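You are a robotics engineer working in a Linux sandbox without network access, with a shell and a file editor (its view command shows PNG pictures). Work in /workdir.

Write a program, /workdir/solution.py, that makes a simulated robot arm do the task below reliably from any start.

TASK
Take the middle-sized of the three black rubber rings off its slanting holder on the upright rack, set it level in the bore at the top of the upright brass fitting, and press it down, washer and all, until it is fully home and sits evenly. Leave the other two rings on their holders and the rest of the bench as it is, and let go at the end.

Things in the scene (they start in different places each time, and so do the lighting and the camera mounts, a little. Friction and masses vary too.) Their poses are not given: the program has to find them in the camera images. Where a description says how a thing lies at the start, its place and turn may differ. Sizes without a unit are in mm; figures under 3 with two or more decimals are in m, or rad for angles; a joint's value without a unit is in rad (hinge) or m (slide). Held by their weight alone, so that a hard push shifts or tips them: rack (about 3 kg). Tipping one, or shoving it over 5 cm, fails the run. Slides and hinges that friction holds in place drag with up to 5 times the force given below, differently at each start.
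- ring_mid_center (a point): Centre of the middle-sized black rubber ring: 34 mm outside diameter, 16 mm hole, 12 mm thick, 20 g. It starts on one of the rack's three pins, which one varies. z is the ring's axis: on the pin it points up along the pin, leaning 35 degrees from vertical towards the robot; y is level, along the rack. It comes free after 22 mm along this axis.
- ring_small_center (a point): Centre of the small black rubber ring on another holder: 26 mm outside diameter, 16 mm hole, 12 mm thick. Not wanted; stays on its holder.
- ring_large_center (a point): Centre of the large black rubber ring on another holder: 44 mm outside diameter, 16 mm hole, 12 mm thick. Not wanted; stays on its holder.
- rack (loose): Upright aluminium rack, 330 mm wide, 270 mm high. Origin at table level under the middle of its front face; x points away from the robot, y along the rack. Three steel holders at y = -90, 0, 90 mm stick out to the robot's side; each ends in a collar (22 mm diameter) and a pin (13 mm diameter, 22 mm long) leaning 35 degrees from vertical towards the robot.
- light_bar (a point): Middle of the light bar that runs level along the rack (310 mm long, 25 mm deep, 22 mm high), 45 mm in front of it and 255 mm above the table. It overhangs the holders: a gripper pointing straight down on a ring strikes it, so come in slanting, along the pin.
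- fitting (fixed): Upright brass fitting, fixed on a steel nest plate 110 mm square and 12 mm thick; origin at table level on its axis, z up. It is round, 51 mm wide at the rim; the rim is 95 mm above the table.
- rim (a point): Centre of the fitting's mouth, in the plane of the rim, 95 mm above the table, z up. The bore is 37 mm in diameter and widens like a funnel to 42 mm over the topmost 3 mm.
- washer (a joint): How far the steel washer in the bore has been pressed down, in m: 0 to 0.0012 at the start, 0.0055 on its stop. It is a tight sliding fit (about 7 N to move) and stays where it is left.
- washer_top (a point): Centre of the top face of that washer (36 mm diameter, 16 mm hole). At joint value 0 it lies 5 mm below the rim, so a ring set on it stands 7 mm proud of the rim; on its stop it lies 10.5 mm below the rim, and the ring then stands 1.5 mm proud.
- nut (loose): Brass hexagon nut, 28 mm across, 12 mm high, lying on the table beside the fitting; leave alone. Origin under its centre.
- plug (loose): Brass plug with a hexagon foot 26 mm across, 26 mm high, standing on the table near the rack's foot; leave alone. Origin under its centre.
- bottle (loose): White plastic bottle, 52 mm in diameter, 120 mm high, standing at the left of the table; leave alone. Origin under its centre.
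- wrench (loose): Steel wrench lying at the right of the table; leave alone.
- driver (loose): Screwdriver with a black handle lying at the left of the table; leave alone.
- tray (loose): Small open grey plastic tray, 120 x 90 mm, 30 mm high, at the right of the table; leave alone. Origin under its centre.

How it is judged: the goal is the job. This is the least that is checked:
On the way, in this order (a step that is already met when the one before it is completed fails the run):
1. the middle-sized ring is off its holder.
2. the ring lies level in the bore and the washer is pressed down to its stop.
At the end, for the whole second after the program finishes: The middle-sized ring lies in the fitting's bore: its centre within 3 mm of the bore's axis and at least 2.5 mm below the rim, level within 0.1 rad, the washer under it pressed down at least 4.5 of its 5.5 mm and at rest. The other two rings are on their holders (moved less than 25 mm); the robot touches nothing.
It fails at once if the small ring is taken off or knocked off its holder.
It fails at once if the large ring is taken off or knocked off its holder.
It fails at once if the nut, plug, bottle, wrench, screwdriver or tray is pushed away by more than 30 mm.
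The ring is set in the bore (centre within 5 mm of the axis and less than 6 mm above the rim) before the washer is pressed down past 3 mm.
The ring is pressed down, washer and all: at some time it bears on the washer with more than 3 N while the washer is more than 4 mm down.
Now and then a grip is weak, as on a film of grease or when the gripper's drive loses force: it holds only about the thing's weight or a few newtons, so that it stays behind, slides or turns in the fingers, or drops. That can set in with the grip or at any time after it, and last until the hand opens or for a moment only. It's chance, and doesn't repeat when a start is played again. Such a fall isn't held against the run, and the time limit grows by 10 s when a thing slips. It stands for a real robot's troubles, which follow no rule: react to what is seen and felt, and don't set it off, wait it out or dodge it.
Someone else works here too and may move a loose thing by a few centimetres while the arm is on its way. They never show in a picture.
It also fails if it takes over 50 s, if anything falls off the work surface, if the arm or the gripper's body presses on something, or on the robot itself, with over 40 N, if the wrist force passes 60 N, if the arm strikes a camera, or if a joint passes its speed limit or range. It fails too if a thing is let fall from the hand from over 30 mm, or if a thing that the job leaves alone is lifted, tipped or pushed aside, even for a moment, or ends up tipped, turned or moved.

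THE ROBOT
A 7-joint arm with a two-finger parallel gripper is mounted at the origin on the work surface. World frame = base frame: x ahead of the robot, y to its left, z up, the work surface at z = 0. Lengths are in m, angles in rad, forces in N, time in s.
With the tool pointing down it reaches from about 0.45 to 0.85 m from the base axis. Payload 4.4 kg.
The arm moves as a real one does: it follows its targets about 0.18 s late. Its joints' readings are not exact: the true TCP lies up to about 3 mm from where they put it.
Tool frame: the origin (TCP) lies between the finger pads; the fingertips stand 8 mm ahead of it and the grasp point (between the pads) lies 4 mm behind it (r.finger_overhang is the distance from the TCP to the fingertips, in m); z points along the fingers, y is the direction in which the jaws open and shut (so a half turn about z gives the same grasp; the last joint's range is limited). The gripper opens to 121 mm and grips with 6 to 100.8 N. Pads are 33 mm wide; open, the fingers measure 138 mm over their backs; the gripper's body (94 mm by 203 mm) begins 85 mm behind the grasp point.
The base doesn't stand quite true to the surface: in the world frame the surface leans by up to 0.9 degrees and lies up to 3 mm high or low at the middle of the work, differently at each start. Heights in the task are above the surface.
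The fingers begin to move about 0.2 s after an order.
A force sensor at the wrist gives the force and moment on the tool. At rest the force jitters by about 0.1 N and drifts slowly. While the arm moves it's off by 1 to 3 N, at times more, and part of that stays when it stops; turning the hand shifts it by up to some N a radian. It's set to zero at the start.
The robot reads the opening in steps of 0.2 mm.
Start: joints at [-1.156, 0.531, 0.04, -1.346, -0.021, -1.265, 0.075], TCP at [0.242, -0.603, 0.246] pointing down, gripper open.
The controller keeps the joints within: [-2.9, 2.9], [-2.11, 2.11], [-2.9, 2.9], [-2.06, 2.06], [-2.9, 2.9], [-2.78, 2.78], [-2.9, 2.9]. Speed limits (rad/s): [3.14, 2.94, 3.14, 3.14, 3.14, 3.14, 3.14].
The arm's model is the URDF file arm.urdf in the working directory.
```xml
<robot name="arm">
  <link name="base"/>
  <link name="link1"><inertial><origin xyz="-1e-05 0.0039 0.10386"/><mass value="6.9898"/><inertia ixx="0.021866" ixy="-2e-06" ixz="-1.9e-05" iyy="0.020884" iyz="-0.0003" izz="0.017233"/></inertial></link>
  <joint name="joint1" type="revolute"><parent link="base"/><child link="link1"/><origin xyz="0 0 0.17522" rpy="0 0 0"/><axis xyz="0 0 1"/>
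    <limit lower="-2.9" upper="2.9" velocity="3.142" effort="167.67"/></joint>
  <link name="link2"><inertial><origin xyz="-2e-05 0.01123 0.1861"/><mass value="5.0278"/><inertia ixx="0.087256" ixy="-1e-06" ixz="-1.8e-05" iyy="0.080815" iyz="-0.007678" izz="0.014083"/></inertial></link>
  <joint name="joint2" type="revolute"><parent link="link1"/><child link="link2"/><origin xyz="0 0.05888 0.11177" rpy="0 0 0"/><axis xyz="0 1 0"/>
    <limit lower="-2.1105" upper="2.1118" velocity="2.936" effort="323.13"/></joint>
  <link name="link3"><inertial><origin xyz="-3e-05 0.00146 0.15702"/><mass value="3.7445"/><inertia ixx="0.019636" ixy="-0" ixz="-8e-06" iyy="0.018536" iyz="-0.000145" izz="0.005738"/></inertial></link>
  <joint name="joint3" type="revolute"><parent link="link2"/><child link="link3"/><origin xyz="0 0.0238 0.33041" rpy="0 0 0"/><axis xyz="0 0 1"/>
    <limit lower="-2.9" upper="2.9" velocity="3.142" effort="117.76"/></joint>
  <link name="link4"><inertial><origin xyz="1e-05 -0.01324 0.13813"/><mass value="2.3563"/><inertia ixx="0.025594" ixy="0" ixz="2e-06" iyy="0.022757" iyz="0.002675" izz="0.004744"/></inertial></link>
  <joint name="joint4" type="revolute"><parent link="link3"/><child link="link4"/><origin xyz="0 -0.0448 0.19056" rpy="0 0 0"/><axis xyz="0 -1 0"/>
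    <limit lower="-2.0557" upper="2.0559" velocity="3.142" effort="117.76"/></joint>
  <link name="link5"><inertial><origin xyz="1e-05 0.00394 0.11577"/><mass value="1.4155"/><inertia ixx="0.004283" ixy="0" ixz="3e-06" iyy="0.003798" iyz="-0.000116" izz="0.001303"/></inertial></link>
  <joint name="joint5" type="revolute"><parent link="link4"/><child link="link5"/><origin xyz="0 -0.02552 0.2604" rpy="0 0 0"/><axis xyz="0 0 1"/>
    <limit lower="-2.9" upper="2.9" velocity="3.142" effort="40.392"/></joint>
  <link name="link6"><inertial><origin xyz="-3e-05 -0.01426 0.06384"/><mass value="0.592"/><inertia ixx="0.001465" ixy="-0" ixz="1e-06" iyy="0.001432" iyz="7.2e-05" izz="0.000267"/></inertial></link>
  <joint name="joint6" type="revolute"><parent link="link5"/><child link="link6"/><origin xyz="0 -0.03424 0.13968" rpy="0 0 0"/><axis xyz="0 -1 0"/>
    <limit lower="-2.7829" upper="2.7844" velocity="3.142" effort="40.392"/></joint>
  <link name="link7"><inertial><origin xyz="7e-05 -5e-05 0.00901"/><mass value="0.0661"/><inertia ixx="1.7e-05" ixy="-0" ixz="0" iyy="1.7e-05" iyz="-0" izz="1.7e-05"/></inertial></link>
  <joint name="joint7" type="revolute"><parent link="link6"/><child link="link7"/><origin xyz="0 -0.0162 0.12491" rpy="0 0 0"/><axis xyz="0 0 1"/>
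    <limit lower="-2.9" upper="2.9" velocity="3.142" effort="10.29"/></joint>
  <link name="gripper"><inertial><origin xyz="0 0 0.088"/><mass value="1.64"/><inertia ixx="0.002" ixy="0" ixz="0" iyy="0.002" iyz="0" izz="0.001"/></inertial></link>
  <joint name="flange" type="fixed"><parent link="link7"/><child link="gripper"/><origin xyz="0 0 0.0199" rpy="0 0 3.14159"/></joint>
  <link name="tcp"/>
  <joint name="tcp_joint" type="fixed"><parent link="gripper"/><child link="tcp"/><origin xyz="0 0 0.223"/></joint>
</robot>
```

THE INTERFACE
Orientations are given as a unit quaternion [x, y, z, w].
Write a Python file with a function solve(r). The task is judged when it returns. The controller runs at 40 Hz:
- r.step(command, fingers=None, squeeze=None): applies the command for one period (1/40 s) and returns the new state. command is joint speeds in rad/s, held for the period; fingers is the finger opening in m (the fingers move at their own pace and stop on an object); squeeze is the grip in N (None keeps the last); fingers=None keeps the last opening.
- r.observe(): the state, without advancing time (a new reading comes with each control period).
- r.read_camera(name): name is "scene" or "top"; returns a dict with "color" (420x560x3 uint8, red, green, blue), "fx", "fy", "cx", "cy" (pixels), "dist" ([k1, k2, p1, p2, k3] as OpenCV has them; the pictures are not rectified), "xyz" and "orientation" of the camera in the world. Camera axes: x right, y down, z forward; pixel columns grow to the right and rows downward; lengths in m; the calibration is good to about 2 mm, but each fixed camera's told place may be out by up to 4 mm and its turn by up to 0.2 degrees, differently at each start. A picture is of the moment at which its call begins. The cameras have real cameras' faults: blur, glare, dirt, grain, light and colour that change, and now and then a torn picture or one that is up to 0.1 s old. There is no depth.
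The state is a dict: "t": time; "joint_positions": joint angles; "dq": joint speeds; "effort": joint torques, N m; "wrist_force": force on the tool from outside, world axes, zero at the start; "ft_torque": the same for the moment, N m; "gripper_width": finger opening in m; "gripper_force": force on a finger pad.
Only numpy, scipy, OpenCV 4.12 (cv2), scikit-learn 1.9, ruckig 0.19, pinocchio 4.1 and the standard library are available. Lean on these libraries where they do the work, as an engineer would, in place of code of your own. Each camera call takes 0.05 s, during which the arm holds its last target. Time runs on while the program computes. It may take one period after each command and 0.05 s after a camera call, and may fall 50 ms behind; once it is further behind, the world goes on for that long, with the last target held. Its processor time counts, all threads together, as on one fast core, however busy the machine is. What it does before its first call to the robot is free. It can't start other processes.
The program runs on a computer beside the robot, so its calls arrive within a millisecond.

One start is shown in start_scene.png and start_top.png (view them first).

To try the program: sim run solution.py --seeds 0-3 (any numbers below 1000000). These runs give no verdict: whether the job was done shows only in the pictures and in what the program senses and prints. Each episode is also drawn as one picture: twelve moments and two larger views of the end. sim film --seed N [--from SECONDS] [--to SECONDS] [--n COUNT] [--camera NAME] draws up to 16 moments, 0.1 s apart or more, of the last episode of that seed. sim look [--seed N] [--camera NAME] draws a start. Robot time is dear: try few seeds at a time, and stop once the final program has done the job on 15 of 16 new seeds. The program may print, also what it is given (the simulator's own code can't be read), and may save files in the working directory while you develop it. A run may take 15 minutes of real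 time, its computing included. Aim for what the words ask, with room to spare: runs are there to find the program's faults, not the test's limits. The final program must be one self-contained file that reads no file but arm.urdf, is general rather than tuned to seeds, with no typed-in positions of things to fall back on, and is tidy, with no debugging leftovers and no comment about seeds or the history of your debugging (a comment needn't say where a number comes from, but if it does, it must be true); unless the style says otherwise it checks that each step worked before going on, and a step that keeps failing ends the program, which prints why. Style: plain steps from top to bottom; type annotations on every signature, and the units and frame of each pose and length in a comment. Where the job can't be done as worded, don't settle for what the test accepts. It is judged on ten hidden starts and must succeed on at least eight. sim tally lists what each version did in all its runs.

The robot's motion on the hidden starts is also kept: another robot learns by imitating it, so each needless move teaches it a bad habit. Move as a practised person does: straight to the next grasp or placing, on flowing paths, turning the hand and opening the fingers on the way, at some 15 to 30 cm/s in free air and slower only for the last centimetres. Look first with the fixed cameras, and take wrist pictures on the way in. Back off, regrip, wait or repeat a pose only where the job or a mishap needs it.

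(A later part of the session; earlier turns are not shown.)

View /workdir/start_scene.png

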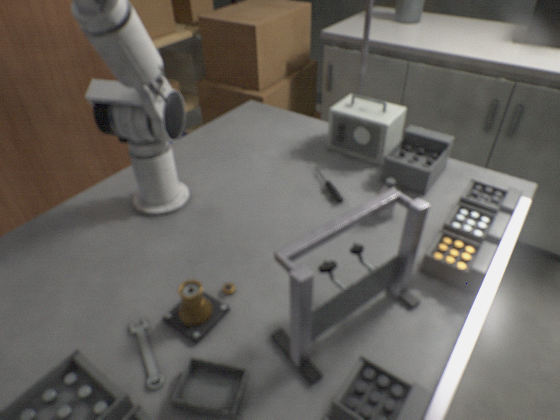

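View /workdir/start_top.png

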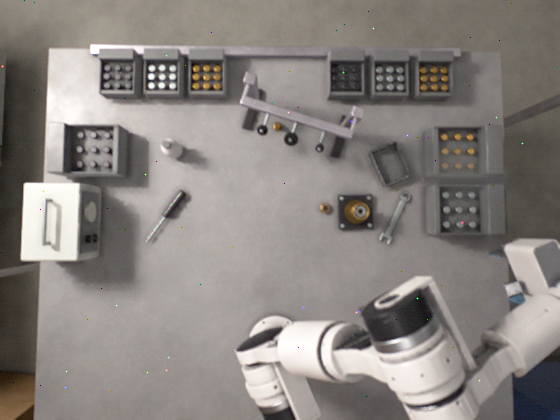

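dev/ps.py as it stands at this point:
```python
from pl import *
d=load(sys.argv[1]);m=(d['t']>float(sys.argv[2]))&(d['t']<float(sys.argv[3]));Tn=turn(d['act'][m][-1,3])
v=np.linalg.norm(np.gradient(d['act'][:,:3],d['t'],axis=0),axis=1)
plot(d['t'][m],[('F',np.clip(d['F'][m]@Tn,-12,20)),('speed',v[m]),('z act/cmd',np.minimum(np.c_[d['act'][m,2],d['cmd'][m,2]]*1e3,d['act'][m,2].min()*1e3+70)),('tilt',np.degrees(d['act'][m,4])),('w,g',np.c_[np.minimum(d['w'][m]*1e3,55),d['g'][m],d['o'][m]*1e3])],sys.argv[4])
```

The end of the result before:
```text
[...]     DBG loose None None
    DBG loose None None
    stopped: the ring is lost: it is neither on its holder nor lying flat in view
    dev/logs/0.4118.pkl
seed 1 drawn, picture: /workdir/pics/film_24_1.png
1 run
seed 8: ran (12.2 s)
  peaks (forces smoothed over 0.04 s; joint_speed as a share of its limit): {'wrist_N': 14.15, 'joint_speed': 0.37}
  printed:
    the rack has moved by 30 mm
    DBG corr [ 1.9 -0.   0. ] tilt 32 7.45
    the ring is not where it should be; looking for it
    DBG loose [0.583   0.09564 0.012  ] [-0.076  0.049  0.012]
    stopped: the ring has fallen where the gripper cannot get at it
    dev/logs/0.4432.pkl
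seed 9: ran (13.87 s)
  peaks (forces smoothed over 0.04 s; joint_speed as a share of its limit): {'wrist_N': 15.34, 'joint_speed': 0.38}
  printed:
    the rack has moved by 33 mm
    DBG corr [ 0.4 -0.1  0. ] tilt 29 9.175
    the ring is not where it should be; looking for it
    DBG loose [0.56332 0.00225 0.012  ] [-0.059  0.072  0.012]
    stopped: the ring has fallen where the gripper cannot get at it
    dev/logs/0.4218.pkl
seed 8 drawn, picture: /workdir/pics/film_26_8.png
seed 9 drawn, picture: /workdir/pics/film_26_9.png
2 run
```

View /workdir/pics/film_24_1.png

```bash
cd /workdir/dev; python ps.py 0.4118 3 10 /tmp/a.png; cd ..; sim film --seed 8 --from 7.6 --to 9.1 --n 16;  python - <<'E'
import pickle,cv2,numpy as np
I=[]
for n in ('0.4118','0.4432','0.4218'):
    L,P=pickle.load(open(f'dev/logs/{n}.pkl','rb'))
    I+=[cv2.resize(P[i][2]['color'][...,::-1][70:270,180:400],None,fx=3,fy=3,interpolation=cv2.INTER_CUBIC) for i in (0,-1)]
cv2.imwrite('/tmp/b.png',np.vstack([np.hstack(I[0::2]),np.hstack(I[1::2])]))
E
```

View /tmp/a.png

View /tmp/b.png

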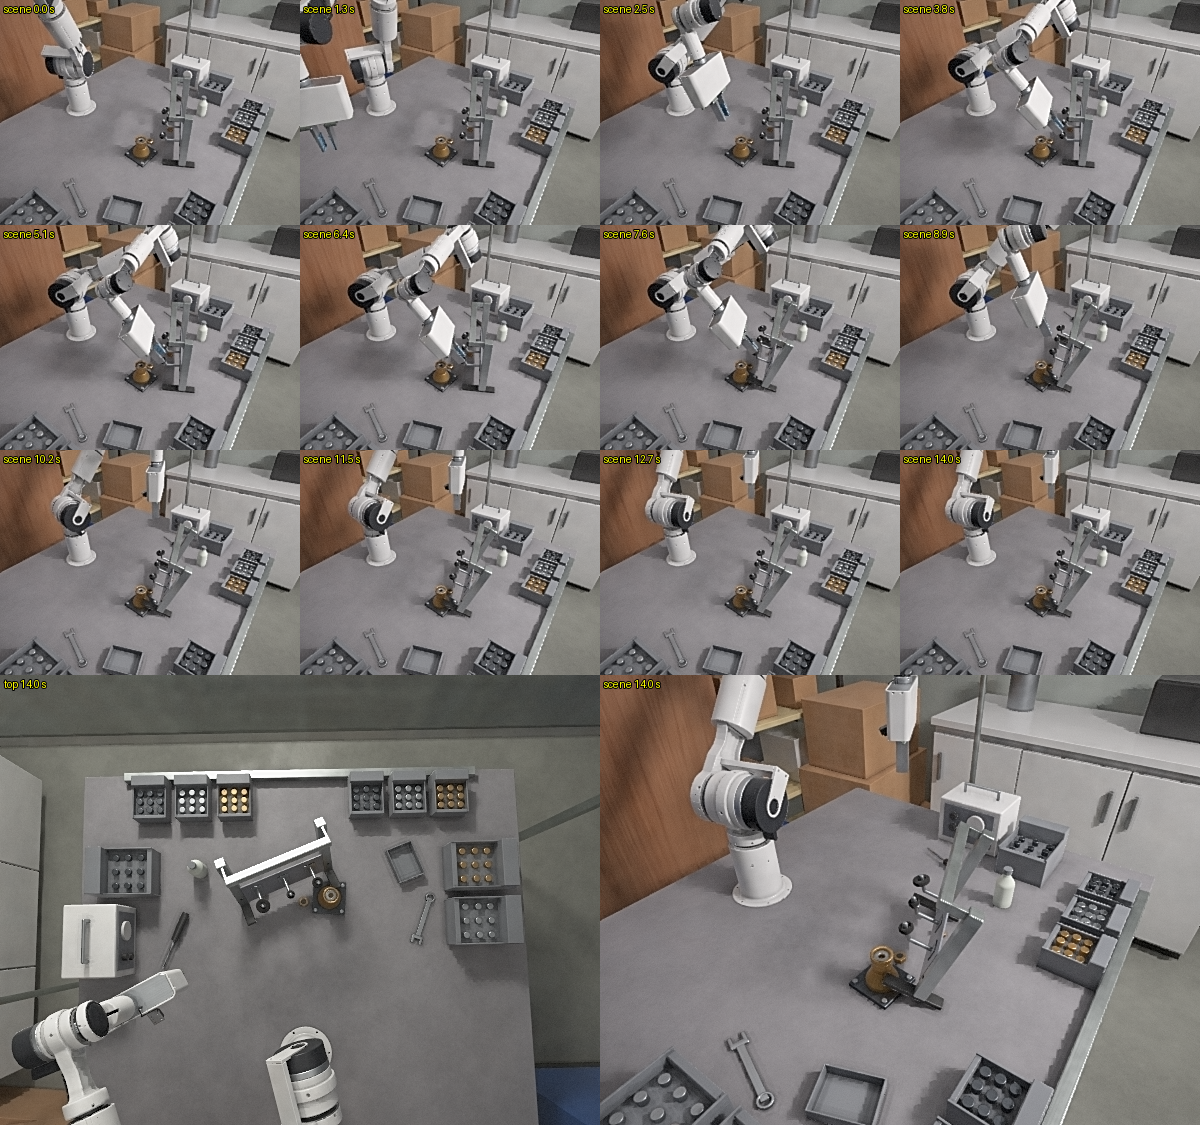

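```text
picture: /workdir/pics/part_1_8.png
Traceback (most recent call last):
  File "/workdir/dev/ps.py", line 1, in <module>
    from pl import *
  File "/workdir/dev/pl.py", line 8, in <module>
    a=Arm(R_())
  File "/workdir/dev/m.py", line 394, in __init__
    self.opening = self.width  # m, as commanded
                   ^^^^^^^^^^
  File "/workdir/dev/m.py", line 434, in width
    return float(self.state["gripper_width"])
                 ~~~~~~~~~~^^^^^^^^^^^^^^^^^
KeyError: 'gripper_width'
```

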